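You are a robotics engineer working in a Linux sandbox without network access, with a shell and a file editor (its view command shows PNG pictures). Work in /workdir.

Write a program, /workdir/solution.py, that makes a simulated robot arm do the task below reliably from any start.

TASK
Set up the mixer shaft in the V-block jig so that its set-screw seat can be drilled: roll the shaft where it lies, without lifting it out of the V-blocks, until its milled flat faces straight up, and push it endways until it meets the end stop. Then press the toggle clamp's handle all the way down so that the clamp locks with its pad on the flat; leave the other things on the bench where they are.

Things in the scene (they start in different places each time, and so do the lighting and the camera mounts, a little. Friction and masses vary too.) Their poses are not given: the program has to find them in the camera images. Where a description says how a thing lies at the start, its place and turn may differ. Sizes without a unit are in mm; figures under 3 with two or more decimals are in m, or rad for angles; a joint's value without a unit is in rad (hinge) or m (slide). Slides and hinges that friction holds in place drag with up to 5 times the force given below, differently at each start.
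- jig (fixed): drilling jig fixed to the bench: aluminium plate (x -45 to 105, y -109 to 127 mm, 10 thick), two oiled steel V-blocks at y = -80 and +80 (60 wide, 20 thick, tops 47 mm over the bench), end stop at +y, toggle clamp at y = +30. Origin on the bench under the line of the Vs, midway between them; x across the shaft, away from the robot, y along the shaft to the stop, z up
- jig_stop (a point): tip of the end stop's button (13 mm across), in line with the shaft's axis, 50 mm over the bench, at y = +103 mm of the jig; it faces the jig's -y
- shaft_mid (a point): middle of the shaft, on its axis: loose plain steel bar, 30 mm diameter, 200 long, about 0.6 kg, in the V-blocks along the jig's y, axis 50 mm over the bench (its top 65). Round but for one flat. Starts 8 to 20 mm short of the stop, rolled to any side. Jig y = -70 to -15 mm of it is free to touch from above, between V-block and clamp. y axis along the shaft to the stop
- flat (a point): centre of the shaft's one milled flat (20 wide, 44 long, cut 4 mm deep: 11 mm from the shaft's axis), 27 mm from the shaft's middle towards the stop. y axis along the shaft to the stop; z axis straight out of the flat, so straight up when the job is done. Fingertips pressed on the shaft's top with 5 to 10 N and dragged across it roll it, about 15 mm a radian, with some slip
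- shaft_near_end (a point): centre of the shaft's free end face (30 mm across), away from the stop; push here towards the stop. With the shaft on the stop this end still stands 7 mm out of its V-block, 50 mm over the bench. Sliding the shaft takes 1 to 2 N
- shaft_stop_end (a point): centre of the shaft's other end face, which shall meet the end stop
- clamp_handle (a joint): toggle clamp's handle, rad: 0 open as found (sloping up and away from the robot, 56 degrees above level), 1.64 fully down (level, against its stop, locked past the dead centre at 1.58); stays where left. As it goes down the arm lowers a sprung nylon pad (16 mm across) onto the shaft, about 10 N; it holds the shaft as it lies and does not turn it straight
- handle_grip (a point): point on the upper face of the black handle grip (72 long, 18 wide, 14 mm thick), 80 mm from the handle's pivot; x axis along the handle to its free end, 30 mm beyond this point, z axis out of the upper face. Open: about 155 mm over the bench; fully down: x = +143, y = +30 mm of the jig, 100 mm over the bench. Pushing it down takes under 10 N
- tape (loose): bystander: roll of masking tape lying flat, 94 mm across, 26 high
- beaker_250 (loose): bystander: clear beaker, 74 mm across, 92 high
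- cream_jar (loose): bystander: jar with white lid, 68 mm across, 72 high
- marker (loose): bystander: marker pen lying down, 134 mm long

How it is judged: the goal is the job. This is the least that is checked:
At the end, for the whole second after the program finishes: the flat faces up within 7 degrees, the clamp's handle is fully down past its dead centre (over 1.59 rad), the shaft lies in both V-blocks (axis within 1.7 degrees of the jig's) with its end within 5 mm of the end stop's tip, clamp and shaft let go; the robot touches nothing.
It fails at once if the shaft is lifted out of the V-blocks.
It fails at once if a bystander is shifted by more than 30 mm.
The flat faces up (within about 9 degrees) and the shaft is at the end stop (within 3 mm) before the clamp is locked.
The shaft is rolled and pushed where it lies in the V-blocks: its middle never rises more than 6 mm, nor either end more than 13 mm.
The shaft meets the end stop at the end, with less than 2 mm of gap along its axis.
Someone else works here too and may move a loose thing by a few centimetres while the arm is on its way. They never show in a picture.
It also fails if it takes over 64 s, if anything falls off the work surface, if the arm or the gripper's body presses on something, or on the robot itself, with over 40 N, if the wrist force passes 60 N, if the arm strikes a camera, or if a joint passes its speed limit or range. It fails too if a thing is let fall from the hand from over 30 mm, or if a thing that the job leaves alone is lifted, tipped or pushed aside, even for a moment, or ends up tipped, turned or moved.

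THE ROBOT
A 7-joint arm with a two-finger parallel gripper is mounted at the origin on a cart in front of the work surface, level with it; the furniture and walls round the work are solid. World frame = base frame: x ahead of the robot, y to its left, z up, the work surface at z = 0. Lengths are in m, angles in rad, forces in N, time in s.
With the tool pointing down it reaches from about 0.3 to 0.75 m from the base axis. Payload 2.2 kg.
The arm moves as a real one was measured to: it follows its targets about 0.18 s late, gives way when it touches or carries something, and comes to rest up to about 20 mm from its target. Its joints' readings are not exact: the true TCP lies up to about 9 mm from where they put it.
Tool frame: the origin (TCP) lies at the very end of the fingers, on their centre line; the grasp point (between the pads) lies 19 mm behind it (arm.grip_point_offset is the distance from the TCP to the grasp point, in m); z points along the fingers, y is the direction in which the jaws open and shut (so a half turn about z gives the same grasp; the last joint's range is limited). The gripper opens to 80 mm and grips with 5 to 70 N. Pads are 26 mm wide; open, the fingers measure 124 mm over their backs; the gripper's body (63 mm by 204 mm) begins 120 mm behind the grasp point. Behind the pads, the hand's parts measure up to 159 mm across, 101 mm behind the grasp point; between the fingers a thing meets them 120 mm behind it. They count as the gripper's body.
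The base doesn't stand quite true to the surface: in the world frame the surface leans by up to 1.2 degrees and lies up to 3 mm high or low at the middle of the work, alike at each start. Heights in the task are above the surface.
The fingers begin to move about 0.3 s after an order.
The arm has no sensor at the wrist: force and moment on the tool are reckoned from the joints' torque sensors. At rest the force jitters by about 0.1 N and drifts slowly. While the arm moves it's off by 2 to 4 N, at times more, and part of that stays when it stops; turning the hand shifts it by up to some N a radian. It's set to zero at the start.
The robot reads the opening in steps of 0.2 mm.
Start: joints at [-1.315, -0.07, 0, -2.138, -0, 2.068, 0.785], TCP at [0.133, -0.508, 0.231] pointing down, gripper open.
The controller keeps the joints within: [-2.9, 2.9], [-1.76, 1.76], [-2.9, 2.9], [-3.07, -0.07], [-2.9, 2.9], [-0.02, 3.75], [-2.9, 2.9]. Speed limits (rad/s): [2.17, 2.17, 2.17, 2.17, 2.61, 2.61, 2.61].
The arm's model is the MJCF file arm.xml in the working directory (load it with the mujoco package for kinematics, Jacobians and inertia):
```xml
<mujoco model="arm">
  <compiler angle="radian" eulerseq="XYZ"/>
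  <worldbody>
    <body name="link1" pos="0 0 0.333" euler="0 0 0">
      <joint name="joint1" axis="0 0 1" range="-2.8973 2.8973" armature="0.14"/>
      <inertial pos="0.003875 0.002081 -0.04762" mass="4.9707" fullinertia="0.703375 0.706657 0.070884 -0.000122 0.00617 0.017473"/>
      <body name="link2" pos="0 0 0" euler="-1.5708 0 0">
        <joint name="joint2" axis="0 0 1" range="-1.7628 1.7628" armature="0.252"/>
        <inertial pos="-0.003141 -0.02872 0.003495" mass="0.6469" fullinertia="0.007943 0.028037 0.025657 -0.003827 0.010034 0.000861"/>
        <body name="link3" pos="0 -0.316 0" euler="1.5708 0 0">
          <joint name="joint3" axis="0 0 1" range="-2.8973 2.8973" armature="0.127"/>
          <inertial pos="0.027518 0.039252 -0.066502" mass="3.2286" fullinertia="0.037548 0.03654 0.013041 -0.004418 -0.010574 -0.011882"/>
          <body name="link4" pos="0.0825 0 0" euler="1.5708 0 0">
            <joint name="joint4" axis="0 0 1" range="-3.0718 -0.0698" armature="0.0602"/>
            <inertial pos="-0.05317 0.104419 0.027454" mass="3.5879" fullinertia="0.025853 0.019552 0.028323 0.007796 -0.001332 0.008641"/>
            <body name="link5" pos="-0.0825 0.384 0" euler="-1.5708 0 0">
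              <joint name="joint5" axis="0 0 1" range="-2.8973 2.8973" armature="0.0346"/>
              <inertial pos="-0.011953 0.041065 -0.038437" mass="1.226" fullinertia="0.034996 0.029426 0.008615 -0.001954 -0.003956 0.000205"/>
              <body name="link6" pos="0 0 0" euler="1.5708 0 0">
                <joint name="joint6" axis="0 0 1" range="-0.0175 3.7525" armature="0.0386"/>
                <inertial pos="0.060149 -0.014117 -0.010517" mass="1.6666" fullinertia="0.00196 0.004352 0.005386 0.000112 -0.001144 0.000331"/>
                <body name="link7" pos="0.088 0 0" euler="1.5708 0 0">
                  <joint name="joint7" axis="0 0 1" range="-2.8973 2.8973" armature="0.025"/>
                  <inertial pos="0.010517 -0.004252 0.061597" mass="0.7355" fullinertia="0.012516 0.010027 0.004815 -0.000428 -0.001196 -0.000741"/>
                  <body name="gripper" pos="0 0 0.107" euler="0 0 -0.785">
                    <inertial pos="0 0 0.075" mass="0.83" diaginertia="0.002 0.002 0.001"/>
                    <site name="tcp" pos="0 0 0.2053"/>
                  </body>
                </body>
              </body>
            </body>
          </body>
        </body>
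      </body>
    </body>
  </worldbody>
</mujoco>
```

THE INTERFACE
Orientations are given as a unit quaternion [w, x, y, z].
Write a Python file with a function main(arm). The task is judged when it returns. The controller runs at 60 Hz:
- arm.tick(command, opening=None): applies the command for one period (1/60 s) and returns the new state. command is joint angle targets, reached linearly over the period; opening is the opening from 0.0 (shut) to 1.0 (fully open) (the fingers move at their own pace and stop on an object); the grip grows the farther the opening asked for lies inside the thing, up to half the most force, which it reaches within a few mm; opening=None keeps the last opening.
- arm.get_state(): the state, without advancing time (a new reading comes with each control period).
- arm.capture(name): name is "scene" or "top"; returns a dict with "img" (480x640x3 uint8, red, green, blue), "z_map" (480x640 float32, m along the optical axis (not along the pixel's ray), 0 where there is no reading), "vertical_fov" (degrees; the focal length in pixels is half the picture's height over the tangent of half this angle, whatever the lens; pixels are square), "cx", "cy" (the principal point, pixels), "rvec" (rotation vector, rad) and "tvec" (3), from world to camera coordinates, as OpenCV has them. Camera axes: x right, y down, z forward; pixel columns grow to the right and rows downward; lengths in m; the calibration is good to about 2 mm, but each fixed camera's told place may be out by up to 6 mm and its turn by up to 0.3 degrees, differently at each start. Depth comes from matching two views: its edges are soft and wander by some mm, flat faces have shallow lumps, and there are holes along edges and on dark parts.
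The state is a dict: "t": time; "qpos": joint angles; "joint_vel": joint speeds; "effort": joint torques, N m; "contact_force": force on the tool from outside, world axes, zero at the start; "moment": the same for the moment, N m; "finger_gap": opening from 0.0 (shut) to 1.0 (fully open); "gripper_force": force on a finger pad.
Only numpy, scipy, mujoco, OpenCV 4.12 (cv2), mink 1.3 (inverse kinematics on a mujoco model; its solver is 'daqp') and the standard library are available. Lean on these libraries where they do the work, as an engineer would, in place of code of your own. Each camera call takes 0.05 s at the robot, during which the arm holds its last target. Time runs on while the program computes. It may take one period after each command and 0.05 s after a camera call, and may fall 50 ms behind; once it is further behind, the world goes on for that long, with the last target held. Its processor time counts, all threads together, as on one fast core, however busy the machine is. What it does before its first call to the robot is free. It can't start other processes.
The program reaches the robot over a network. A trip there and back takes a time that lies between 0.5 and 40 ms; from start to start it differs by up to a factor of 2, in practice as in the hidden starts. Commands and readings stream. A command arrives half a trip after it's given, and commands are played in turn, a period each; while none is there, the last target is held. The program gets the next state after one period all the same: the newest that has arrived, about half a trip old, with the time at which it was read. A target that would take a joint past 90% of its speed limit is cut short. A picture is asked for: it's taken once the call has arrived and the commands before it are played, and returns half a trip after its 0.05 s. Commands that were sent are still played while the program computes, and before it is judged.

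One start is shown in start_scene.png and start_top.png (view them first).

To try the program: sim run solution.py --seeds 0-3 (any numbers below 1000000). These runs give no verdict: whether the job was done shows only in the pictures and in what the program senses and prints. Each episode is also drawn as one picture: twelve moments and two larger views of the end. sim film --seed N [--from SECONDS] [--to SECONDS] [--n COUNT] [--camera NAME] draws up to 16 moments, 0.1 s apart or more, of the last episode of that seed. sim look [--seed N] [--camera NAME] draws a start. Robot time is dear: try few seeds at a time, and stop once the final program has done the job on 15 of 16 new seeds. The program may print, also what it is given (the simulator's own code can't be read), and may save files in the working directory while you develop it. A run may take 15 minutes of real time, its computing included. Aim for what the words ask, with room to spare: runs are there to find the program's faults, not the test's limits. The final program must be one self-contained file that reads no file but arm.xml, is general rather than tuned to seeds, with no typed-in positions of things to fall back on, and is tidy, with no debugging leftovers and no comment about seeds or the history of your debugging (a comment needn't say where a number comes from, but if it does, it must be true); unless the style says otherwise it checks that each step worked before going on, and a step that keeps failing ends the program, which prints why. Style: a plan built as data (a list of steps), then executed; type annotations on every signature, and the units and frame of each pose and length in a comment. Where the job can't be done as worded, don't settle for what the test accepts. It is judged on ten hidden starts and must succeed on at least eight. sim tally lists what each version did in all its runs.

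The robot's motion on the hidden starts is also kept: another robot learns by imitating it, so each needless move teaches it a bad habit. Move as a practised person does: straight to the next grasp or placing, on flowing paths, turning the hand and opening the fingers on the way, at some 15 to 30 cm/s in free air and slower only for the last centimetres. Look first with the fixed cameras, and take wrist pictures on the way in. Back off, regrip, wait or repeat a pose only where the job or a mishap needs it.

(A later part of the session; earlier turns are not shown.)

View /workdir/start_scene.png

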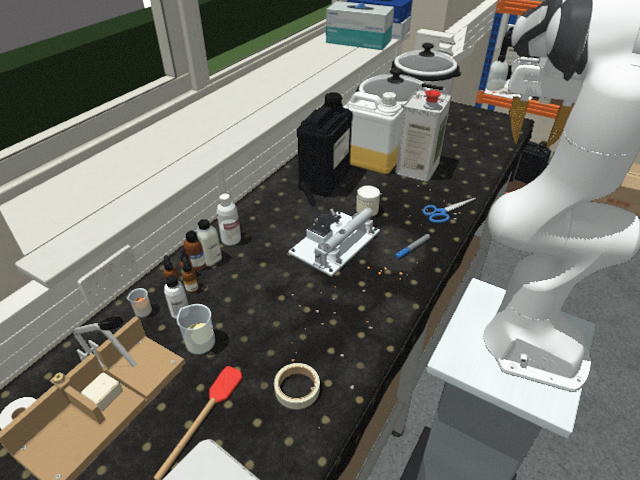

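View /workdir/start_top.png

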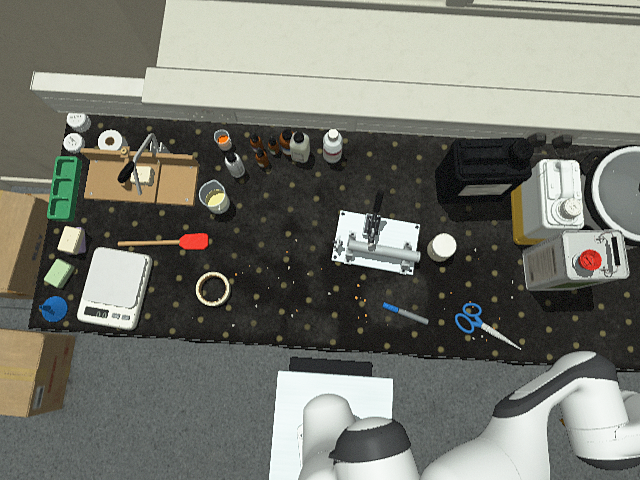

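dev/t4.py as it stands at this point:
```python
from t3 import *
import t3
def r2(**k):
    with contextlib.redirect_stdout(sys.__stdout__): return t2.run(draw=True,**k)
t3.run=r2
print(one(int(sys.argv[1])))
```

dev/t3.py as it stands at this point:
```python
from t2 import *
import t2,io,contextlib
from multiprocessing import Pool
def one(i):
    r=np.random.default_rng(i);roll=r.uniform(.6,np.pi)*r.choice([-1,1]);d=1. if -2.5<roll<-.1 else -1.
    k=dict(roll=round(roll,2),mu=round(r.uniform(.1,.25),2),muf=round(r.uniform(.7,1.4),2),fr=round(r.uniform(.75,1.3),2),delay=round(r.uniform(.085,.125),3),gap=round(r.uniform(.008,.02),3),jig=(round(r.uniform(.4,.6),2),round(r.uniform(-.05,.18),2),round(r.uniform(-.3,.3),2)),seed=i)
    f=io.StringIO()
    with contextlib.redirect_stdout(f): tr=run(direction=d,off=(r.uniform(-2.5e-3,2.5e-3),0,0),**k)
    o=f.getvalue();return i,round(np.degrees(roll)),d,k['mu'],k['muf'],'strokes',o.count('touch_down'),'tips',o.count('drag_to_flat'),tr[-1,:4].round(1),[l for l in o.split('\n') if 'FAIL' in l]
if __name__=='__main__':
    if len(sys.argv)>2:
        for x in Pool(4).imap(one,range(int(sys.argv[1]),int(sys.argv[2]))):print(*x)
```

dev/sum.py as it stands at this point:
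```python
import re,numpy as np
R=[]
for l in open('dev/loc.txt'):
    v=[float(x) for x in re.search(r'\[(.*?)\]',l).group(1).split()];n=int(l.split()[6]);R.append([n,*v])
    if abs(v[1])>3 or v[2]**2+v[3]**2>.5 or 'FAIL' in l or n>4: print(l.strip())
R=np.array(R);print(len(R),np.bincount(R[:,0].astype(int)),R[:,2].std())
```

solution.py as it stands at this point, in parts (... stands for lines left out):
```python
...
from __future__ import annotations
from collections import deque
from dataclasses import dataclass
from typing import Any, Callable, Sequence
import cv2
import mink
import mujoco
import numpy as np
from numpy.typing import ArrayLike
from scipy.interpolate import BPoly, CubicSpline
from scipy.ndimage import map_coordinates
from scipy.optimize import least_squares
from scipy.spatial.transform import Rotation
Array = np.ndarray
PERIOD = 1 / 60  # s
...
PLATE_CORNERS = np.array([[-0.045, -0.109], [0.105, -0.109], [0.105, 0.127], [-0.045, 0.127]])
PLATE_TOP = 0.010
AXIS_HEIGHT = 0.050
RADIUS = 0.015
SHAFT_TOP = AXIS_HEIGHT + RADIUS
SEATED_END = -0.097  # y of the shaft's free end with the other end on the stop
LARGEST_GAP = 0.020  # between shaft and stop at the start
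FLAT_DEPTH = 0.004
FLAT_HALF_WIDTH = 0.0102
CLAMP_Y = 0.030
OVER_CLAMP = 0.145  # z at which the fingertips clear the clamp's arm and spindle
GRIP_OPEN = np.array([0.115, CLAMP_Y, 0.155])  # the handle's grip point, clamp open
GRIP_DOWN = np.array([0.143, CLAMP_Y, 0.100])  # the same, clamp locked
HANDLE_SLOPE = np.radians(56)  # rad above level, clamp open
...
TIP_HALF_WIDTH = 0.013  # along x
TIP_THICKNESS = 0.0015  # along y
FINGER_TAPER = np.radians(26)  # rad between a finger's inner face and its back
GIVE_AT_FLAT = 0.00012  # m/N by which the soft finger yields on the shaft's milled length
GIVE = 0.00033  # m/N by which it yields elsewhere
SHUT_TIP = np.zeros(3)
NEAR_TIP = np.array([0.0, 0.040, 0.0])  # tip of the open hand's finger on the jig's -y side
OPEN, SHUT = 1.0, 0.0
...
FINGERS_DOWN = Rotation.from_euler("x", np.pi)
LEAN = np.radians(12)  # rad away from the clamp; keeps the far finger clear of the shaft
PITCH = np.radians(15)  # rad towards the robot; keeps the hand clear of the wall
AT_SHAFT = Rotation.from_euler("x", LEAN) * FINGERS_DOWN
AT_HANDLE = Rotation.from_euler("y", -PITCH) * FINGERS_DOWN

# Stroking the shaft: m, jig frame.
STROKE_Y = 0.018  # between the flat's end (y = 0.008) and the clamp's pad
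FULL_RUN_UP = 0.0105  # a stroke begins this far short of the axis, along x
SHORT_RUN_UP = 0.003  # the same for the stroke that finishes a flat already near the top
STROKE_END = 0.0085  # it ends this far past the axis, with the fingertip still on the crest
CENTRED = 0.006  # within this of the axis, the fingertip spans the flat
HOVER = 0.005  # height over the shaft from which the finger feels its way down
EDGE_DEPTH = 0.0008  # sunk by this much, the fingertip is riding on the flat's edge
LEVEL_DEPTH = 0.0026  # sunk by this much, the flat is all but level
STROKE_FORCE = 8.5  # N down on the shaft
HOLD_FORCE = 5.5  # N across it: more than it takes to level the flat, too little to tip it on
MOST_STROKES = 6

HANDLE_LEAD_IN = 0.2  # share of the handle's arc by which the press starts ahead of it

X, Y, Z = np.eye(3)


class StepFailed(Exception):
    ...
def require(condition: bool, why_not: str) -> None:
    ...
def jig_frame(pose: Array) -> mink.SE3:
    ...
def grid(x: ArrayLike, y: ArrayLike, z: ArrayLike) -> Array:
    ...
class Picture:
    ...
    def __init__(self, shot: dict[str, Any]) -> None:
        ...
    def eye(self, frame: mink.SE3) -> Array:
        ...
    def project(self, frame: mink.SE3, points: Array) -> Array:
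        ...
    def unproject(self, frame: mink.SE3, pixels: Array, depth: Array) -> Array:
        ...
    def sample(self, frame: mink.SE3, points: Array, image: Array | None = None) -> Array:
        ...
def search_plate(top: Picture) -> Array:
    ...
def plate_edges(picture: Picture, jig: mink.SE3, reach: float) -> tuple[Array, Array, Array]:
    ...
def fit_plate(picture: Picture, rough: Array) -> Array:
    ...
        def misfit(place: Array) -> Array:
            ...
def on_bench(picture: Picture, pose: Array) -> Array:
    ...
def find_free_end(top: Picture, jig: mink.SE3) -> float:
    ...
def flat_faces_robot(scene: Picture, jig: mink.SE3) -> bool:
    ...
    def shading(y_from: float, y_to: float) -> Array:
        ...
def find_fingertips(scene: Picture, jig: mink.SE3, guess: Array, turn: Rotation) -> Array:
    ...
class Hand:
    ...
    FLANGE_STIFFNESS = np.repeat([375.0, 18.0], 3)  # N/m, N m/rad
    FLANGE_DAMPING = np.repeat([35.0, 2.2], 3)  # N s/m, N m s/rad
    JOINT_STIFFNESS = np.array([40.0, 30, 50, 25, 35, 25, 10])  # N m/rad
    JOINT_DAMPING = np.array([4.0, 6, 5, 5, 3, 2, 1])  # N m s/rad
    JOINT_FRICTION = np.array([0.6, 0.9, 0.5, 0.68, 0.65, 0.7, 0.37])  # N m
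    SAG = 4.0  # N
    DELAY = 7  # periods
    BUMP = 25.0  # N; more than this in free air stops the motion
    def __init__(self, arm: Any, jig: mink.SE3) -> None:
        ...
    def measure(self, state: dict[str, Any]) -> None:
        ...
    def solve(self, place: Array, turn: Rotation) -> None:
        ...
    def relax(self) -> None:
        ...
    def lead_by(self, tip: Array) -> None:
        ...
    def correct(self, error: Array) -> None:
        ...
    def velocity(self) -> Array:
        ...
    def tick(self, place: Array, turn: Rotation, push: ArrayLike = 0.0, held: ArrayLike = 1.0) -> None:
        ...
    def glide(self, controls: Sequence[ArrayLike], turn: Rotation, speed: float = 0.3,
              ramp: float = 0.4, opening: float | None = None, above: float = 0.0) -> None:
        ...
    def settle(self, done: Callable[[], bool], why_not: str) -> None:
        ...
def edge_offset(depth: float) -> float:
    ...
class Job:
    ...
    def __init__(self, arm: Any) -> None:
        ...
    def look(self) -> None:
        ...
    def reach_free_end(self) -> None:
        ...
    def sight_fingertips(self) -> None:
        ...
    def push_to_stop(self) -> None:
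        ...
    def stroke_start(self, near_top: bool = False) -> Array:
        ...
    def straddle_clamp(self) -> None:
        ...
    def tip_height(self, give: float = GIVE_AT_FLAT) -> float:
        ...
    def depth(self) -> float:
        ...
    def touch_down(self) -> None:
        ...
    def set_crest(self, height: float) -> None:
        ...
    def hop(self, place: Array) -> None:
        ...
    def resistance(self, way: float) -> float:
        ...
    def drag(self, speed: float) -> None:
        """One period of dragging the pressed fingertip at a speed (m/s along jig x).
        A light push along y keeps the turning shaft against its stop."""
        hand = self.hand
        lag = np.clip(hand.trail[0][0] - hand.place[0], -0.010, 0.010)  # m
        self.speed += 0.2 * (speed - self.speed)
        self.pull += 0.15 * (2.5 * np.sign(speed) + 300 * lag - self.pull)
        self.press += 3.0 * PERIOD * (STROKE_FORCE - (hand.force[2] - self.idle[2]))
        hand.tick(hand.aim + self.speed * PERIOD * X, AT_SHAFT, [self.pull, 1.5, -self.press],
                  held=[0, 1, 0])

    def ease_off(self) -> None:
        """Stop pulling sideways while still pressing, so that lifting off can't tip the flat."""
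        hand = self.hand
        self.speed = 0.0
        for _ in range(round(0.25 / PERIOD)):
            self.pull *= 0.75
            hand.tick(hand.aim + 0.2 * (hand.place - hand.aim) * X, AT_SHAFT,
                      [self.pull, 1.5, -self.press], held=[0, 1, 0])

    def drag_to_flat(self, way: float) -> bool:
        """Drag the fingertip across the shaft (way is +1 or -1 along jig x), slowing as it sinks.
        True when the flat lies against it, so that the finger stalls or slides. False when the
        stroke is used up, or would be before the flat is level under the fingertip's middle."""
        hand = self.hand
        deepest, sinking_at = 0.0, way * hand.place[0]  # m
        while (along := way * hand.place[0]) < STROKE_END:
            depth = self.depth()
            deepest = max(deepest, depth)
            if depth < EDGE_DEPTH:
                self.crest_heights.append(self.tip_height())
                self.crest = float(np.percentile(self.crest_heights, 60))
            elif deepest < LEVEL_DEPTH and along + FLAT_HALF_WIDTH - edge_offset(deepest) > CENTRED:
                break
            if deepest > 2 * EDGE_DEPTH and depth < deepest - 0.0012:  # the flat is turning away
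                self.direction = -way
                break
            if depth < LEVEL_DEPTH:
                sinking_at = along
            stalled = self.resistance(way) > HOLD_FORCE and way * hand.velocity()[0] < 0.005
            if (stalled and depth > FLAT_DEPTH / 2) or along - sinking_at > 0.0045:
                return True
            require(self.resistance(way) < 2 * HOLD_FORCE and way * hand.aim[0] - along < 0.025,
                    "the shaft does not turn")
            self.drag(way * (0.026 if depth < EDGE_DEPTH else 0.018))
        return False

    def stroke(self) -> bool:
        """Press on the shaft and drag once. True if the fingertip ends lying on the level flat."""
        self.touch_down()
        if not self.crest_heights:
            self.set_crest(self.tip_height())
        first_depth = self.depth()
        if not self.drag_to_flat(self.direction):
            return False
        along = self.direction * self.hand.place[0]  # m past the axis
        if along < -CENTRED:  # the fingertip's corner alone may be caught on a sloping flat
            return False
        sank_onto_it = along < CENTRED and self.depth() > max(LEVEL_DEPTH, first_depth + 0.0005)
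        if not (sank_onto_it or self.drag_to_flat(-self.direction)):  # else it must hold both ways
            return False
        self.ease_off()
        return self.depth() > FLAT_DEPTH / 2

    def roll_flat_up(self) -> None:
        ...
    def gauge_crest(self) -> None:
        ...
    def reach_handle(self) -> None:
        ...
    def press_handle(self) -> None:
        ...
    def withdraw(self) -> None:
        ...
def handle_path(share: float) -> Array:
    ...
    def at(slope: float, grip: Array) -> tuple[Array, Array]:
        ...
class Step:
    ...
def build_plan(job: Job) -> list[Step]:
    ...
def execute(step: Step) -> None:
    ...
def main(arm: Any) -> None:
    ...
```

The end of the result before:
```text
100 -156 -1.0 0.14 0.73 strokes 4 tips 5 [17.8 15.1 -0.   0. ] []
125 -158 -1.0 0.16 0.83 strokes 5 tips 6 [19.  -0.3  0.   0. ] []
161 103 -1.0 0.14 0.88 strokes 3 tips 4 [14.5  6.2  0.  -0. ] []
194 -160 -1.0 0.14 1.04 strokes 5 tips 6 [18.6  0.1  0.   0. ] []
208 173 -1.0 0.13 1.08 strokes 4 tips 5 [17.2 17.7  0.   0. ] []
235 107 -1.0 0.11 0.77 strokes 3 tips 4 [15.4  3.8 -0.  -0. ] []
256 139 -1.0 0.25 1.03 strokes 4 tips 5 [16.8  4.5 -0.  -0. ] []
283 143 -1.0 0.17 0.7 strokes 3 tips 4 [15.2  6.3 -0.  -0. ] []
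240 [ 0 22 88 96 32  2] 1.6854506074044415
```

```bash
cd /workdir; python dev/t4.py 100 | tail -8;python dev/t4.py 161 | tail -7; python dev/t4.py 208 | tail -8
```

View /workdir/dev/p.png

```text
touch_down t=11.8 at [ 9.7 17.3 64.6] F=[-2.5  1.6  5.1] dir -1.0 depth 0.5 crest 65.6
drag_to_flat t=12.6 at [-3.9 19.3 63.2] F=[-2.2 -0.8 10.2] dir -1.0 depth 1.3 crest 65.6
touch_down t=14.1 at [ 3.  17.5 60.6] F=[-2.7  0.7  6.5] dir -1.0 depth 4.4 crest 65.6
drag_to_flat t=14.7 at [ 2.8 17.7 60.7] F=[ 3.2 -2.2  9.6] dir -1.0 depth 4.0 crest 65.6
drag_to_flat t=16.0 at [ 7.8 19.3 60.8] F=[-7.  -2.8 10.4] dir -1.0 depth 3.8 crest 65.6
reach_handle t=17.8 at [ 97.2  28.  168. ] F=[-0.9  1.3  0.1] dir -1.0 depth -76.3 crest 65.6
RESULT {'roll': np.float64(-2.72), 'mu': 0.14, 'muf': 0.73, 'fr': 1.29, 'delay': 0.109, 'gap': 0.017, 'jig': (0.58, 0.11, -0.19), 'seed': 100} [17.8 15.1 -0.   0.  -0. ] rise 0.0 F [ 7.4  9.6 19.9]
(100, -156, -1.0, 0.14, 0.73, 'strokes', 0, 'tips', 0, array([17.8, 15.1, -0. ,  0. ]), [])
drag_to_flat t=9.8 at [ 8.4 18.6 60.7] F=[3.8 0.4 6.4] dir -1.0 depth 3.9 crest 65.2
touch_down t=11.0 at [ 3.3 16.8 60.4] F=[-3.  -1.3  7.5] dir -1.0 depth 4.0 crest 65.2
drag_to_flat t=11.5 at [ 2.8 17.2 60.9] F=[ 4.3 -2.   6.7] dir -1.0 depth 3.6 crest 65.2
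drag_to_flat t=12.7 at [ 7.3 19.2 61.4] F=[-6.2 -0.5  7.6] dir -1.0 depth 3.0 crest 65.2
reach_handle t=14.5 at [ 97.2  29.1 166.7] F=[-2.5 -0.2  0.8] dir -1.0 depth -75.6 crest 65.2
RESULT {'roll': np.float64(1.79), 'mu': 0.14, 'muf': 0.88, 'fr': 1.07, 'delay': 0.092, 'gap': 0.018, 'jig': (0.45, 0.06, 0.02), 'seed': 161} [14.5  6.2  0.  -0.  -0. ] rise 0.0 F [ 7.4  8.1 19.5]
(161, 103, -1.0, 0.14, 0.88, 'strokes', 0, 'tips', 0, array([14.5,  6.2,  0. , -0. ]), [])
touch_down t=11.9 at [11.2 16.8 60.6] F=[-1.2  1.1  3.2] dir -1.0 depth 4.1 crest 65.2
drag_to_flat t=12.4 at [10.9 17.1 60.6] F=[ 3.4 -1.1  8.9] dir -1.0 depth 3.5 crest 65.2
touch_down t=13.7 at [ 3.  17.2 60.5] F=[-1.7 -1.5  6.1] dir -1.0 depth 3.8 crest 65.2
drag_to_flat t=14.1 at [ 2.8 17.4 60.8] F=[ 3.3 -2.9  4.7] dir -1.0 depth 3.7 crest 65.2
drag_to_flat t=15.4 at [ 7.6 19.4 61.3] F=[-5.8 -1.   5.2] dir -1.0 depth 3.1 crest 65.2
reach_handle t=17.2 at [ 97.5  27.6 167.9] F=[-1.5 -0.  -0.4] dir -1.0 depth -76.8 crest 65.2
RESULT {'roll': np.float64(3.03), 'mu': 0.13, 'muf': 1.08, 'fr': 1.26, 'delay': 0.117, 'gap': 0.018, 'jig': (0.59, 0.01, -0.21), 'seed': 208} [17.2 17.7  0.   0.  -0. ] rise 0.0 F [ 7.3  8.  13.6]
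(208, 173, -1.0, 0.13, 1.08, 'strokes', 0, 'tips', 0, array([17.2, 17.7,  0. ,  0. ]), [])
```

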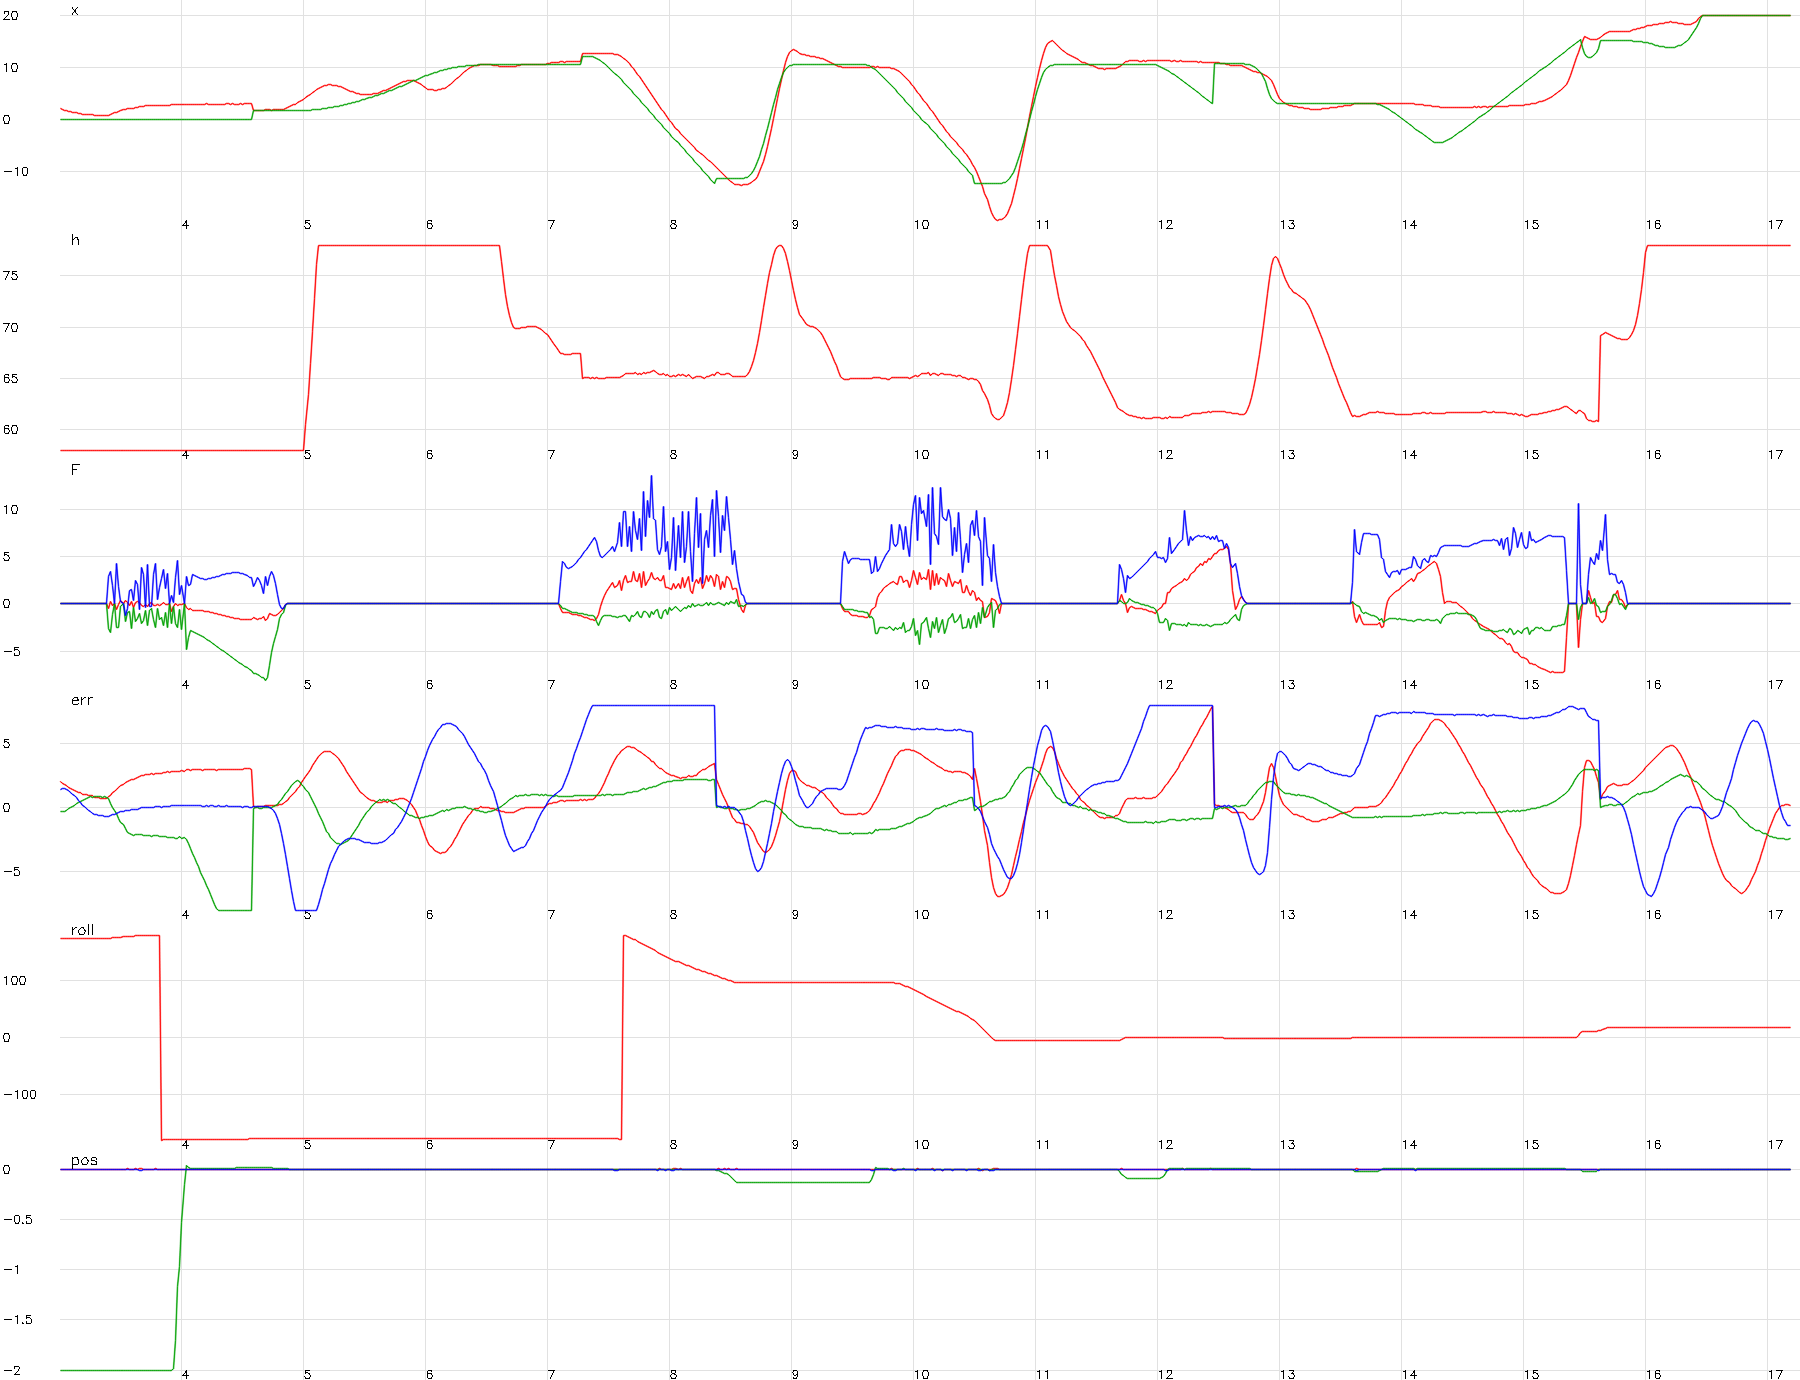

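```bash
cd /workdir; python - <<'E'
s=open('solution.py').read()
def rep(a,b):
    global s
    assert s.count(a)==1,a
    s=s.replace(a,b)
rep("STROKE_FORCE = 8.5  # N down on the shaft","ROLL_FORCE = 8.5  # N down on the round shaft\nSEAT_FORCE = 12.0  # N down on the flat")
rep("        self.press += 3.0 * PERIOD * (STROKE_FORCE - (hand.force[2] - self.idle[2]))","        wanted = SEAT_FORCE if self.depth() > FLAT_DEPTH / 2 else ROLL_FORCE\n        self.press += 3.0 * PERIOD * (wanted - (hand.force[2] - self.idle[2]))")
rep("way * hand.velocity()[0] < 0.005","way * hand.velocity()[0] < 0.010")
rep("(0.026 if depth < EDGE_DEPTH else 0.018)","(0.026 if depth < EDGE_DEPTH and along < CENTRED else 0.016)")
rep("STROKE_END = 0.0085","STROKE_END = 0.0095")
rep("SHORT_RUN_UP = 0.003","SHORT_RUN_UP = 0.002")
rep("        return self.depth() > FLAT_DEPTH / 2\n","        return self.depth() > FLAT_DEPTH / 2 and abs(self.hand.place[0]) < STROKE_END\n")
open('solution.py','w').write(s)
E
export OMP_NUM_THREADS=1; python dev/t3.py 100 400 > dev/loc.txt; python dev/sum.py
```

```text
113 45 -1.0 0.12 1.13 strokes 1 tips 1 [ 9.9  0.  -0.  -1.1] []
183 173 -1.0 0.2 0.76 strokes 5 tips 6 [18.9 -0.3  0.   0. ] []
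194 -160 -1.0 0.14 1.04 strokes 5 tips 6 [18.7  0.2  0.   0. ] []
364 -42 1.0 0.1 0.83 strokes 6 tips 7 [20.4 -0.3 -0.   0. ] []
300 [  0  26 123 109  39   2   1] 0.2673431004034578
```

```bash
cd /workdir; sed -i 's/\[self.pull, 1.5, -self.press\]/[self.pull, STOP_FORCE, -self.press]/; s/^MOST_STROKES = 6/STOP_FORCE = 2.0  # N along it, to keep the turning shaft against its stop\nMOST_STROKES = 6/' solution.py; sed -n '28,90p;250,700p' solution.py
```

```text
from scipy.spatial.transform import Rotation

Array = np.ndarray

PERIOD = 1 / 60  # s

# The jig: m, jig frame.
PLATE_CORNERS = np.array([[-0.045, -0.109], [0.105, -0.109], [0.105, 0.127], [-0.045, 0.127]])
PLATE_TOP = 0.010
AXIS_HEIGHT = 0.050
RADIUS = 0.015
SHAFT_TOP = AXIS_HEIGHT + RADIUS
SEATED_END = -0.097  # y of the shaft's free end with the other end on the stop
LARGEST_GAP = 0.020  # between shaft and stop at the start
FLAT_DEPTH = 0.004
FLAT_HALF_WIDTH = 0.0102
CLAMP_Y = 0.030
OVER_CLAMP = 0.145  # z at which the fingertips clear the clamp's arm and spindle
GRIP_OPEN = np.array([0.115, CLAMP_Y, 0.155])  # the handle's grip point, clamp open
GRIP_DOWN = np.array([0.143, CLAMP_Y, 0.100])  # the same, clamp locked
HANDLE_SLOPE = np.radians(56)  # rad above level, clamp open

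# The fingers: m, tool frame. Each is a wedge with a straight inner face.
TIP_HALF_WIDTH = 0.013  # along x
TIP_THICKNESS = 0.0015  # along y
FINGER_TAPER = np.radians(26)  # rad between a finger's inner face and its back
GIVE_AT_FLAT = 0.00012  # m/N by which the soft finger yields on the shaft's milled length
GIVE = 0.00033  # m/N by which it yields elsewhere
SHUT_TIP = np.zeros(3)
NEAR_TIP = np.array([0.0, 0.040, 0.0])  # tip of the open hand's finger on the jig's -y side
OPEN, SHUT = 1.0, 0.0

# Hand orientations, tool to jig frame; the jaws open along the shaft.
FINGERS_DOWN = Rotation.from_euler("x", np.pi)
LEAN = np.radians(12)  # rad away from the clamp; keeps the far finger clear of the shaft
PITCH = np.radians(15)  # rad towards the robot; keeps the hand clear of the wall
AT_SHAFT = Rotation.from_euler("x", LEAN) * FINGERS_DOWN
AT_HANDLE = Rotation.from_euler("y", -PITCH) * FINGERS_DOWN

# Stroking the shaft: m, jig frame.
STROKE_Y = 0.018  # between the flat's end (y = 0.008) and the clamp's pad
FULL_RUN_UP = 0.0105  # a stroke begins this far short of the axis, along x
SHORT_RUN_UP = 0.002  # the same for the stroke that finishes a flat already near the top
STROKE_END = 0.0095  # it ends this far past the axis, with the fingertip still on the crest
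CENTRED = 0.006  # within this of the axis, the fingertip spans the flat
HOVER = 0.005  # height over the shaft from which the finger feels its way down
EDGE_DEPTH = 0.0008  # sunk by this much, the fingertip is riding on the flat's edge
LEVEL_DEPTH = 0.0026  # sunk by this much, the flat is all but level
ROLL_FORCE = 8.5  # N down on the round shaft
SEAT_FORCE = 12.0  # N down on the flat
HOLD_FORCE = 5.5  # N across it: more than it takes to level the flat, too little to tip it on
STOP_FORCE = 2.0  # N along it, to keep the turning shaft against its stop
MOST_STROKES = 6

HANDLE_LEAD_IN = 0.2  # share of the handle's arc by which the press starts ahead of it

X, Y, Z = np.eye(3)


class StepFailed(Exception):
    """A step did not do its job; the message says why."""


        flank = grid(RADIUS * np.sin(angles), np.linspace(y_from, y_to, 12),
                     AXIS_HEIGHT + RADIUS * np.cos(angles))
        return np.median(scene.sample(jig, flank), axis=1)

    at_flat = shading(0.002, 0.030)  # m, jig y: within the flat whatever the gap
    contrast = np.minimum(abs(at_flat - shading(-0.040, -0.020)), abs(at_flat - shading(0.050, 0.060)))
    return bool(np.percentile(contrast, 65) > 9)


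def find_fingertips(scene: Picture, jig: mink.SE3, guess: Array, turn: Rotation) -> Array:
    """A point on the camera's line of sight through the shut fingertips (m, jig frame),
    found by matching the wedge's outline near the guess; turn is tool to jig frame."""
    length = 0.040  # m of the fingers that is matched
    wedge = np.array([[i * TIP_HALF_WIDTH, j * (TIP_THICKNESS + back * np.tan(FINGER_TAPER)), -back]
                      for i in (-1, 1) for j in (-1, 1) for back in (0, length)])  # m, tool frame
    tip = scene.project(jig, guess)
    zoom, half, search = 5, 9, 11  # subpixels a pixel; template half size and search range, pixels
    outline = (scene.project(jig, guess + turn.apply(wedge)) - tip + half) * zoom
    template = np.zeros((2 * half * zoom + 1,) * 2, np.float32)
    cv2.fillConvexPoly(template, cv2.convexHull(np.round(outline * 16).astype(np.int32)), 1.0, shift=4)

    red, green, blue = np.moveaxis(scene.rgb, -1, 0)
    orange = np.clip(((red - blue) / (red + green + blue + 30) - 0.05) / 0.18, 0, 1)
    span = np.arange(-(half + search) * zoom, (half + search) * zoom + 1) / zoom
    window = map_coordinates(orange, np.meshgrid(tip[1] + span, tip[0] + span, indexing="ij"), order=1)
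    _, score, _, corner = cv2.minMaxLoc(cv2.matchTemplate(window, template, cv2.TM_CCOEFF_NORMED))
    require(score > 0.75, "the fingertips do not show in the scene picture")
    depth = (scene.from_world @ jig).apply(guess)[2]
    return scene.unproject(jig, tip + np.array(corner) / zoom - search, depth)


# ------------------------------------------------------------------------------- moving


class Hand:
    """Leads a fingertip along a path in the jig frame.

    The arm acts as a spring to its joint targets, with friction in the joints. So each target
    is set off from the path by the stretch that yields the torque the motion needs.
    """

    # An approximate model of the arm.
    FLANGE_STIFFNESS = np.repeat([375.0, 18.0], 3)  # N/m, N m/rad
    FLANGE_DAMPING = np.repeat([35.0, 2.2], 3)  # N s/m, N m s/rad
    JOINT_STIFFNESS = np.array([40.0, 30, 50, 25, 35, 25, 10])  # N m/rad
    JOINT_DAMPING = np.array([4.0, 6, 5, 5, 3, 2, 1])  # N m s/rad
    JOINT_FRICTION = np.array([0.6, 0.9, 0.5, 0.68, 0.65, 0.7, 0.37])  # N m
    SAG = 4.0  # N
    DELAY = 7  # periods
    BUMP = 25.0  # N; more than this in free air stops the motion

    def __init__(self, arm: Any, jig: mink.SE3) -> None:
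        self.arm = arm
        self.jig = jig  # jig to world, as the joints' readings have it
        self.model = mujoco.MjModel.from_xml_path("arm.xml")
        self.state = arm.get_state()
        self.wanted = mink.Configuration(self.model, self.state["qpos"])
        self.actual = mink.Configuration(self.model, self.state["qpos"])
        self.reach_task = mink.FrameTask("tcp", "site", position_cost=1.0, orientation_cost=0.5)
        self.elbow_task = mink.PostureTask(self.model, cost=[0, 0, 0.005, 0, 0, 0, 0], gain=0.01)
        self.elbow_task.set_target(self.state["qpos"])
        self.limits = [mink.ConfigurationLimit(self.model, min_distance_from_limits=0.08)]
        self.tip = SHUT_TIP  # m, tool frame: the point that is led
        self.opening = OPEN
        self.force = np.zeros(3)  # N, jig frame: on the hand, smoothed
        self.trim = self.SAG * Z  # N, jig frame: integral of the path error
        self.friction = np.zeros(7)  # share of each joint's friction that is made up for
        self.command = self.state["qpos"]  # rad
        self.measure(self.state)
        self.aim_turn = self.turn
        self.places = deque([self.place], self.DELAY)  # m, jig frame: where the tip has just been
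        self.relax()

    def measure(self, state: dict[str, Any]) -> None:
        """Take in a state: the tip's place (m, jig frame) and the hand's turn (tool to jig frame)."""
        self.state = state
        self.actual.update(state["qpos"])
        tool = self.jig.inverse() @ self.actual.get_transform_frame_to_world("tcp", "site")
        self.place = tool.apply(self.tip)
        self.turn = Rotation.from_quat(tool.rotation().wxyz, scalar_first=True)

    def solve(self, place: Array, turn: Rotation) -> None:
        """Bring the wanted joints to a tip place (m, jig frame) and turn (tool to jig frame)."""
        tool = mink.SE3(np.r_[turn.as_quat(scalar_first=True), place - turn.apply(self.tip)])
        self.reach_task.set_target(self.jig @ tool)
        for _ in range(2):
            speeds = mink.solve_ik(self.wanted, [self.reach_task, self.elbow_task], PERIOD, "daqp",
                                   damping=1e-6, limits=self.limits)
            self.wanted.integrate_inplace(speeds, PERIOD)
        self.aim, self.aim_turn = place, turn

    def relax(self) -> None:
        """Start the next path where the tip is coming to rest, letting any push die away."""
        self.solve(self.place + self.velocity() * self.DELAY * PERIOD, self.aim_turn)
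        self.trail = deque([self.aim] * self.DELAY, self.DELAY)  # m, jig frame: the latest aims
        self.places = deque([self.place] * self.DELAY, self.DELAY)
        self.speeds, self.accelerations = np.zeros(7), np.zeros(7)
        self.carry: Array | None = None  # rad; fading jump of the joint targets

    def lead_by(self, tip: Array) -> None:
        """Lead another point of the hand (m, tool frame) from now on."""
        self.tip = tip
        self.measure(self.state)
        self.relax()

    def correct(self, error: Array) -> None:
        """Shift the jig frame: the tip is this much (m, jig frame) farther on than was thought."""
        self.jig = self.jig @ mink.SE3.from_translation(-error)
        self.place, self.aim = self.place + error, self.aim + error
        self.trail = deque([place + error for place in self.trail], self.DELAY)
        self.places = deque([place + error for place in self.places], self.DELAY)

    def velocity(self) -> Array:
        """Of the tip: m/s, jig frame."""
        return (self.places[-1] - self.places[0]) / ((self.DELAY - 1) * PERIOD)

    def tick(self, place: Array, turn: Rotation, push: ArrayLike = 0.0, held: ArrayLike = 1.0) -> None:
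        """One period towards a tip place (m) and turn, with a push (N), all in the jig frame.
        Errors are worked off along the axes where held is 1; along the others the hand yields."""
        before = self.wanted.q
        self.solve(place, turn)
        change = 0.6 * ((self.wanted.q - before) / PERIOD - self.speeds)
        self.speeds += change
        self.accelerations += 0.5 * (change / PERIOD - self.accelerations)

        data, to_jig = self.wanted.data, self.jig.rotation().inverse().as_matrix()
        at_flange, at_tip, inertial = np.zeros((6, 7)), np.zeros((3, 7)), np.zeros(7)
        gripper = self.model.body("gripper").id
        mujoco.mj_jacBody(self.model, data, at_flange[:3], at_flange[3:], gripper)
        mujoco.mj_jac(self.model, data, at_tip, None, self.jig.apply(place), gripper)
        mujoco.mj_makeM(self.model, data)
        mujoco.mj_mulM(self.model, data, inertial, self.accelerations)

        error = np.clip((self.trail[0] - self.place) * held, -0.01, 0.01)  # m, jig frame
        self.trim = np.clip(self.trim + 800 * PERIOD * np.clip(error, -0.004, 0.004), -8, 8)
        heading = self.speeds + np.linalg.pinv(at_flange)[:, :3] @ (2.0 * error @ to_jig)  # rad/s
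        self.friction += 0.35 * (np.tanh(heading / 0.008) - self.friction)
        torque = (np.clip(inertial, -5, 5) + self.JOINT_FRICTION * self.friction
                  + self.JOINT_DAMPING * self.speeds
                  + at_flange.T @ (self.FLANGE_DAMPING * (at_flange @ self.speeds))
                  + (to_jig @ at_tip).T @ (self.trim + 150 * error + push))
        stiffness = at_flange.T @ (self.FLANGE_STIFFNESS[:, None] * at_flange) + np.diag(self.JOINT_STIFFNESS)
        target = self.wanted.q + np.linalg.solve(stiffness, torque)
        self.carry = 0.75 * (self.command - target if self.carry is None else self.carry)
        self.command = target + self.carry

        self.measure(self.arm.tick(self.command, self.opening))
        self.trail.append(place)
        self.places.append(self.place)
        self.force += 0.3 * (to_jig @ self.state["contact_force"] - self.force)

    def glide(self, controls: Sequence[ArrayLike], turn: Rotation, speed: float = 0.3,
              ramp: float = 0.4, opening: float | None = None, above: float = 0.0) -> None:
        """Follow the Bezier curve with these control points (m, jig frame) at a speed (m/s)
        reached within ramp (s), turning to turn (tool to jig frame) on the way. The fingers
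        are sent to the opening once the path is higher than above (m, jig frame)."""
        points = BPoly(np.array([self.aim, *controls])[:, None], [0, 1])(np.linspace(0, 1, 80))
        distance = np.r_[0, np.cumsum(np.linalg.norm(np.diff(points, axis=0), axis=1))]
        path = CubicSpline(distance / distance[-1], points)
        cruise = np.ones(round(max(distance[-1] / speed, ramp) / PERIOD))
        pace = np.convolve(cruise, np.hanning(round(ramp / PERIOD) + 2)[1:-1])
        first_turn = self.aim_turn
        swing = (turn * first_turn.inv()).as_rotvec()
        for share in np.cumsum(pace) / pace.sum():
            self.tick(path(share), Rotation.from_rotvec(swing * share) * first_turn)
            if opening is not None and self.aim[2] > above:
                self.opening = opening
            require(np.linalg.norm(self.force) < self.BUMP, "the hand ran into something")

    def settle(self, done: Callable[[], bool], why_not: str) -> None:
        """Hold the path's end until done, for a second and a half at most."""
        for _ in range(round(1.5 / PERIOD)):
            if done():
                return
            self.tick(self.aim, self.aim_turn)
        raise StepFailed(why_not)


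# ------------------------------------------------------------------------------- the job


def edge_offset(depth: float) -> float:
    """How far from the axis (m, along jig x) the flat's upper edge is when it lies depth (m)
    below the shaft's crest."""
    return float(np.sqrt(RADIUS**2 - (RADIUS - np.clip(depth, 0, FLAT_DEPTH)) ** 2))


class Job:
    """The steps of the job, and what each leaves known to the next."""

    hand: Hand
    scene_jig: mink.SE3  # jig to world, as the scene camera has it
    free_end: float  # m, jig y of the shaft's free end at the start
    sight: Array  # unit vector, jig frame: the scene camera's line of sight to the fingertips
    direction: float  # +1 or -1: the way along jig x in which to stroke

    def __init__(self, arm: Any) -> None:
        self.arm = arm
        self.crest = SHAFT_TOP  # m, jig z of the round shaft's top, as the fingertip finds it
        self.crest_heights: list[float] = []  # m, jig z: the readings that the crest comes from
        self.idle = np.zeros(3)  # N, jig frame: the force reading just before a stroke
        self.press = 0.0  # N along jig -z: added push that keeps up the stroke's force
        self.pull = 0.0  # N along jig x: added push that drags the fingertip
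        self.speed = 0.0  # m/s along jig x, of the stroke

    def look(self) -> None:
        top, scene = Picture(self.arm.capture("top")), Picture(self.arm.capture("scene"))
        rough = search_plate(top)
        by_top, by_scene = fit_plate(top, rough), fit_plate(scene, rough)
        self.scene_jig = jig_frame(by_scene)
        self.free_end = find_free_end(top, jig_frame(by_top))
        self.direction = 1.0 if flat_faces_robot(scene, self.scene_jig) else -1.0
        self.hand = Hand(self.arm, jig_frame((on_bench(top, by_top) + on_bench(scene, by_scene)) / 2))

    def reach_free_end(self) -> None:
        behind = np.array([0, self.free_end - 0.028, SHAFT_TOP - 0.003])  # m, jig frame
        self.hand.glide([behind + [0, -0.03, 0.13], behind], AT_SHAFT, ramp=0.5, opening=SHUT)
        self.hand.settle(lambda: self.hand.state["finger_gap"] < 0.02
                         and np.linalg.norm(self.hand.place - behind) < 0.005
                         and np.linalg.norm(self.hand.velocity()) < 0.03,
                         "the shut fingers did not arrive behind the shaft")

    def sight_fingertips(self) -> None:
        """Take out the cameras' and the arm's errors across the scene camera's line of sight."""
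        hand = self.hand
        scene = Picture(self.arm.capture("scene"))
        hand.measure(self.arm.get_state())
        seen = find_fingertips(scene, self.scene_jig, hand.place, hand.turn)
        sight = seen - scene.eye(self.scene_jig)
        self.sight = sight / np.linalg.norm(sight)
        weighted = self.sight * [1, 1, 3]  # the height is the best known coordinate so far
        error = seen - hand.place  # m, jig frame
        hand.correct(error - self.sight * (weighted @ error) / (weighted @ self.sight))

    def push_to_stop(self) -> None:
        """Push the free end until the shaft stalls; that fixes the frame along the line of sight."""
        hand = self.hand
        idle, speed = hand.force[1], 0.0  # N, m/s
        while not (idle - hand.force[1] > 6.5 and hand.velocity()[1] < 0.003
                   and hand.trail[0][1] - hand.place[1] > 0.003):
            require(hand.aim[1] < SEATED_END + 0.030, "the shaft did not meet the end stop")
            speed += 0.15 * ((0.05 if hand.aim[1] < SEATED_END - 0.016 else 0.022) - speed)
            centring = (AXIS_HEIGHT * Z - hand.aim) * [1, 0, 1] / 0.006  # m per m of advance
            hand.tick(hand.aim + (Y + centring) * speed * PERIOD, AT_SHAFT,
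                      held=hand.aim[1] < self.free_end - 0.005)
        # The finger's sloping back lies on the top of the end face.
        back = np.array([0, 1, -np.tan(FINGER_TAPER - LEAN)])
        dent = GIVE * (idle - hand.force[1])  # m
        miss = back @ (np.array([0, SEATED_END - TIP_THICKNESS + dent, SHAFT_TOP]) - hand.place)  # m
        require(miss < 0.012, "the shaft stuck short of the end stop")
        hand.correct(self.sight * miss / (back @ self.sight))

    def stroke_start(self, near_top: bool = False) -> Array:
        """The place over the start of a stroke (m, jig frame). A flat that is near the top needs
        only a short stroke, with the fingertip over its middle."""
        run_up = SHORT_RUN_UP if near_top else FULL_RUN_UP
        return np.array([-self.direction * run_up, STROKE_Y, self.crest + HOVER])

    def straddle_clamp(self) -> None:
        """Open the hand on the way over the clamp and bring the near finger down beside it."""
        hand = self.hand
        hand.lead_by(NEAR_TIP)
        start = self.stroke_start() + 0.003 * Z  # m, jig frame; the crest has not been felt yet
        hand.glide([hand.aim + [0, -0.020, 0.045], hand.aim * [1, 1, 0] + [0, 0.01, OVER_CLAMP + 0.03],
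                    start + [0, -0.012, 0.145], start + [0, -0.010, 0.060], start],
                   AT_SHAFT, speed=0.17, opening=OPEN, above=AXIS_HEIGHT + 0.004)
        require(hand.state["finger_gap"] > 0.97, "the fingers did not open")

    def tip_height(self, give: float = GIVE_AT_FLAT) -> float:
        """z of the shaft under the fingertip, where it crosses the axis (m, jig frame),
        allowing for the finger's give (m/N)."""
        hand = self.hand
        edge = hand.turn.apply(X)
        dent = give * (hand.force[2] - self.idle[2])  # m
        return float(hand.place[2] - hand.place[0] * edge[2] / edge[0] + dent)

    def depth(self) -> float:
        """How far the fingertip lies below the shaft's crest (m, along jig -z)."""
        return self.crest - self.tip_height()

    def touch_down(self) -> None:
        hand = self.hand
        self.idle, self.press, speed = hand.force.copy(), 0.0, 0.0
        while hand.force[2] - self.idle[2] < (4.5 if hand.velocity()[2] > -0.008 else 7.0):
            require(hand.aim[2] > SHAFT_TOP - 0.025, "the finger missed the shaft")
            speed += 0.25 * (0.028 - speed)  # m/s
            hand.tick(hand.aim - speed * PERIOD * Z, AT_SHAFT, held=[1, 1, 0])
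        self.speed, self.pull = 0.0, 0.0

    def set_crest(self, height: float) -> None:
        """Put the jig frame right by the height (m, jig z) at which the crest was felt. Across
        the shaft the fingertip stays on the scene camera's line of sight."""
        self.hand.correct((SHAFT_TOP - height) * self.sight * [1, 0, 1] / self.sight[2])
        self.crest, self.crest_heights = SHAFT_TOP, [SHAFT_TOP]

    def hop(self, place: Array) -> None:
        """Lift the finger straight off the shaft and bring it over a place (m, jig frame)."""
        hand = self.hand
        hand.relax()
        apex = place[2] + 0.010  # m, jig z
        hand.glide([[*hand.aim[:2], apex], [*place[:2], apex], place], AT_SHAFT, speed=0.09, ramp=0.3)

    def resistance(self, way: float) -> float:
        """The force (N) that opposes dragging this way (+1 or -1 along jig x)."""
        return float(way * (self.idle[0] - self.hand.force[0]))

    def drag(self, speed: float) -> None:
        """One period of dragging the pressed fingertip at a speed (m/s along jig x).
        A light push along y keeps the turning shaft against its stop."""
        hand = self.hand
        lag = np.clip(hand.trail[0][0] - hand.place[0], -0.010, 0.010)  # m
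        self.speed += 0.2 * (speed - self.speed)
        self.pull += 0.15 * (2.5 * np.sign(speed) + 300 * lag - self.pull)
        wanted = SEAT_FORCE if self.depth() > FLAT_DEPTH / 2 else ROLL_FORCE
        self.press += 3.0 * PERIOD * (wanted - (hand.force[2] - self.idle[2]))
        hand.tick(hand.aim + self.speed * PERIOD * X, AT_SHAFT, [self.pull, STOP_FORCE, -self.press],
                  held=[0, 1, 0])

    def ease_off(self) -> None:
        """Stop pulling sideways while still pressing, so that lifting off can't tip the flat."""
        hand = self.hand
        self.speed = 0.0
        for _ in range(round(0.25 / PERIOD)):
            self.pull *= 0.75
            hand.tick(hand.aim + 0.2 * (hand.place - hand.aim) * X, AT_SHAFT,
                      [self.pull, STOP_FORCE, -self.press], held=[0, 1, 0])

    def drag_to_flat(self, way: float) -> bool:
        """Drag the fingertip across the shaft (way is +1 or -1 along jig x), slowing as it sinks.
        True when the flat lies against it, so that the finger stalls or slides. False when the
        stroke is used up, or would be before the flat is level under the fingertip's middle."""
        hand = self.hand
        deepest, sinking_at = 0.0, way * hand.place[0]  # m
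        while (along := way * hand.place[0]) < STROKE_END:
            depth = self.depth()
            deepest = max(deepest, depth)
            if depth < EDGE_DEPTH:
                self.crest_heights.append(self.tip_height())
                self.crest = float(np.percentile(self.crest_heights, 60))
            elif deepest < LEVEL_DEPTH and along + FLAT_HALF_WIDTH - edge_offset(deepest) > CENTRED:
                break
            if deepest > 2 * EDGE_DEPTH and depth < deepest - 0.0012:  # the flat is turning away
                self.direction = -way
                break
            if depth < LEVEL_DEPTH:
                sinking_at = along
            stalled = self.resistance(way) > HOLD_FORCE and way * hand.velocity()[0] < 0.010
            if (stalled and depth > FLAT_DEPTH / 2) or along - sinking_at > 0.0045:
                return True
            require(self.resistance(way) < 2 * HOLD_FORCE and way * hand.aim[0] - along < 0.025,
                    "the shaft does not turn")
            self.drag(way * (0.026 if depth < EDGE_DEPTH and along < CENTRED else 0.016))
        return False

    def stroke(self) -> bool:
        """Press on the shaft and drag once. True if the fingertip ends lying on the level flat."""
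        self.touch_down()
        if not self.crest_heights:
            self.set_crest(self.tip_height())
        first_depth = self.depth()
        if not self.drag_to_flat(self.direction):
            return False
        along = self.direction * self.hand.place[0]  # m past the axis
        if along < -CENTRED:  # the fingertip's corner alone may be caught on a sloping flat
            return False
        sank_onto_it = along < CENTRED and self.depth() > max(LEVEL_DEPTH, first_depth + 0.0005)
        if not (sank_onto_it or self.drag_to_flat(-self.direction)):  # else it must hold both ways
            return False
        self.ease_off()
        return self.depth() > FLAT_DEPTH / 2 and abs(self.hand.place[0]) < STROKE_END

    def roll_flat_up(self) -> None:
        for count in range(MOST_STROKES):
            if count:
                self.hop(self.stroke_start(near_top=self.depth() > 0.7 * EDGE_DEPTH))
            if self.stroke():
                return
        raise StepFailed("the flat did not come to rest under the fingertip")

    def gauge_crest(self) -> None:
        """Feel the crest clear of the flat, in case the first touch was on the flat itself."""
        self.hop(np.array([0, -0.005, self.crest + FLAT_DEPTH + HOVER]))
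        self.touch_down()
        self.set_crest(self.tip_height(GIVE))
        self.hop(self.stroke_start(near_top=True))

    def reach_handle(self) -> None:
        """Lift the near finger out from beside the clamp and shut the hand on the way."""
        hand = self.hand
        hand.lead_by(SHUT_TIP)
        before = handle_path(-HANDLE_LEAD_IN)
        hand.glide([hand.aim + [0, -0.010, 0.060], hand.aim * Y + [0, -0.02, OVER_CLAMP + 0.04],
                    before + [-0.045, 0, 0.035], before],
                   AT_HANDLE, speed=0.17, opening=SHUT, above=SHAFT_TOP + 0.030)
        hand.settle(lambda: hand.state["finger_gap"] < 0.03, "the fingers did not shut")

    def press_handle(self) -> None:
        """Follow the handle's arc until, at its lowest, it bears clearly more than it took to move."""
        hand = self.hand
        idle, share, rate, moving_load = hand.force.copy(), -HANDLE_LEAD_IN, 0.0, 0.0
        bottom = handle_path(1.0)[2]  # m, jig z
        while True:
            load = hand.force - idle  # N, jig frame
            left = hand.place[2] + GIVE * load[2] - bottom  # m
            if left > 0.004:
                moving_load = max(moving_load, load[2])
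            elif load[2] > max(moving_load + 4, 12):
                return
            require(left > -0.008, "the fingers slipped off the handle")
            require(np.linalg.norm(load) < 45 and share < 2.2, "the handle did not go all the way down")
            rate += 0.12 * ((0.9 if share < 0.85 else 0.45) - rate)  # shares a second
            share += rate * PERIOD
            hand.tick(handle_path(share), AT_HANDLE, -0.4 * load * [1, 0, 1], held=[0, 1, 0])

    def withdraw(self) -> None:
        hand = self.hand
        hand.relax()
        hand.glide([hand.aim + [0, 0, 0.03], hand.aim + [-0.02, 0, 0.06]], AT_HANDLE, speed=0.18)
        hand.settle(lambda: np.linalg.norm(hand.place - hand.aim) < 0.01, "the hand did not come away")


def handle_path(share: float) -> Array:
    """Place of the TCP (m, jig frame) with the handle this share of its way down. Below 0 and
    above 1 the path runs straight on."""
    def at(slope: float, grip: Array) -> tuple[Array, Array]:
        along = np.array([np.cos(slope), 0, np.sin(slope)])
        normal = np.cross(along, Y)
        return grip + 0.002 * along + TIP_HALF_WIDTH * abs(np.sin(slope - PITCH)) * normal, -normal

    (first, first_way), (last, last_way) = at(HANDLE_SLOPE, GRIP_OPEN), at(0.0, GRIP_DOWN)
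    length = 1.04 * np.linalg.norm(last - first)
    arc = BPoly.from_derivatives([0, 1], [[first, length * first_way], [last, length * last_way]])
    inside = np.clip(share, 0, 1)
    return arc(inside) + (share - inside) * arc(inside, 1)


@dataclass(frozen=True)
class Step:
    """An action that raises StepFailed unless it worked, and what to do before trying again."""

    name: str
    action: Callable[[], None]
    tries: int = 1
    recover: Callable[[], None] | None = None


def build_plan(job: Job) -> list[Step]:
    return [
        Step("find the jig", job.look, tries=3),
        Step("reach behind the shaft", job.reach_free_end),
        Step("sight the fingertips", job.sight_fingertips, tries=3),
```

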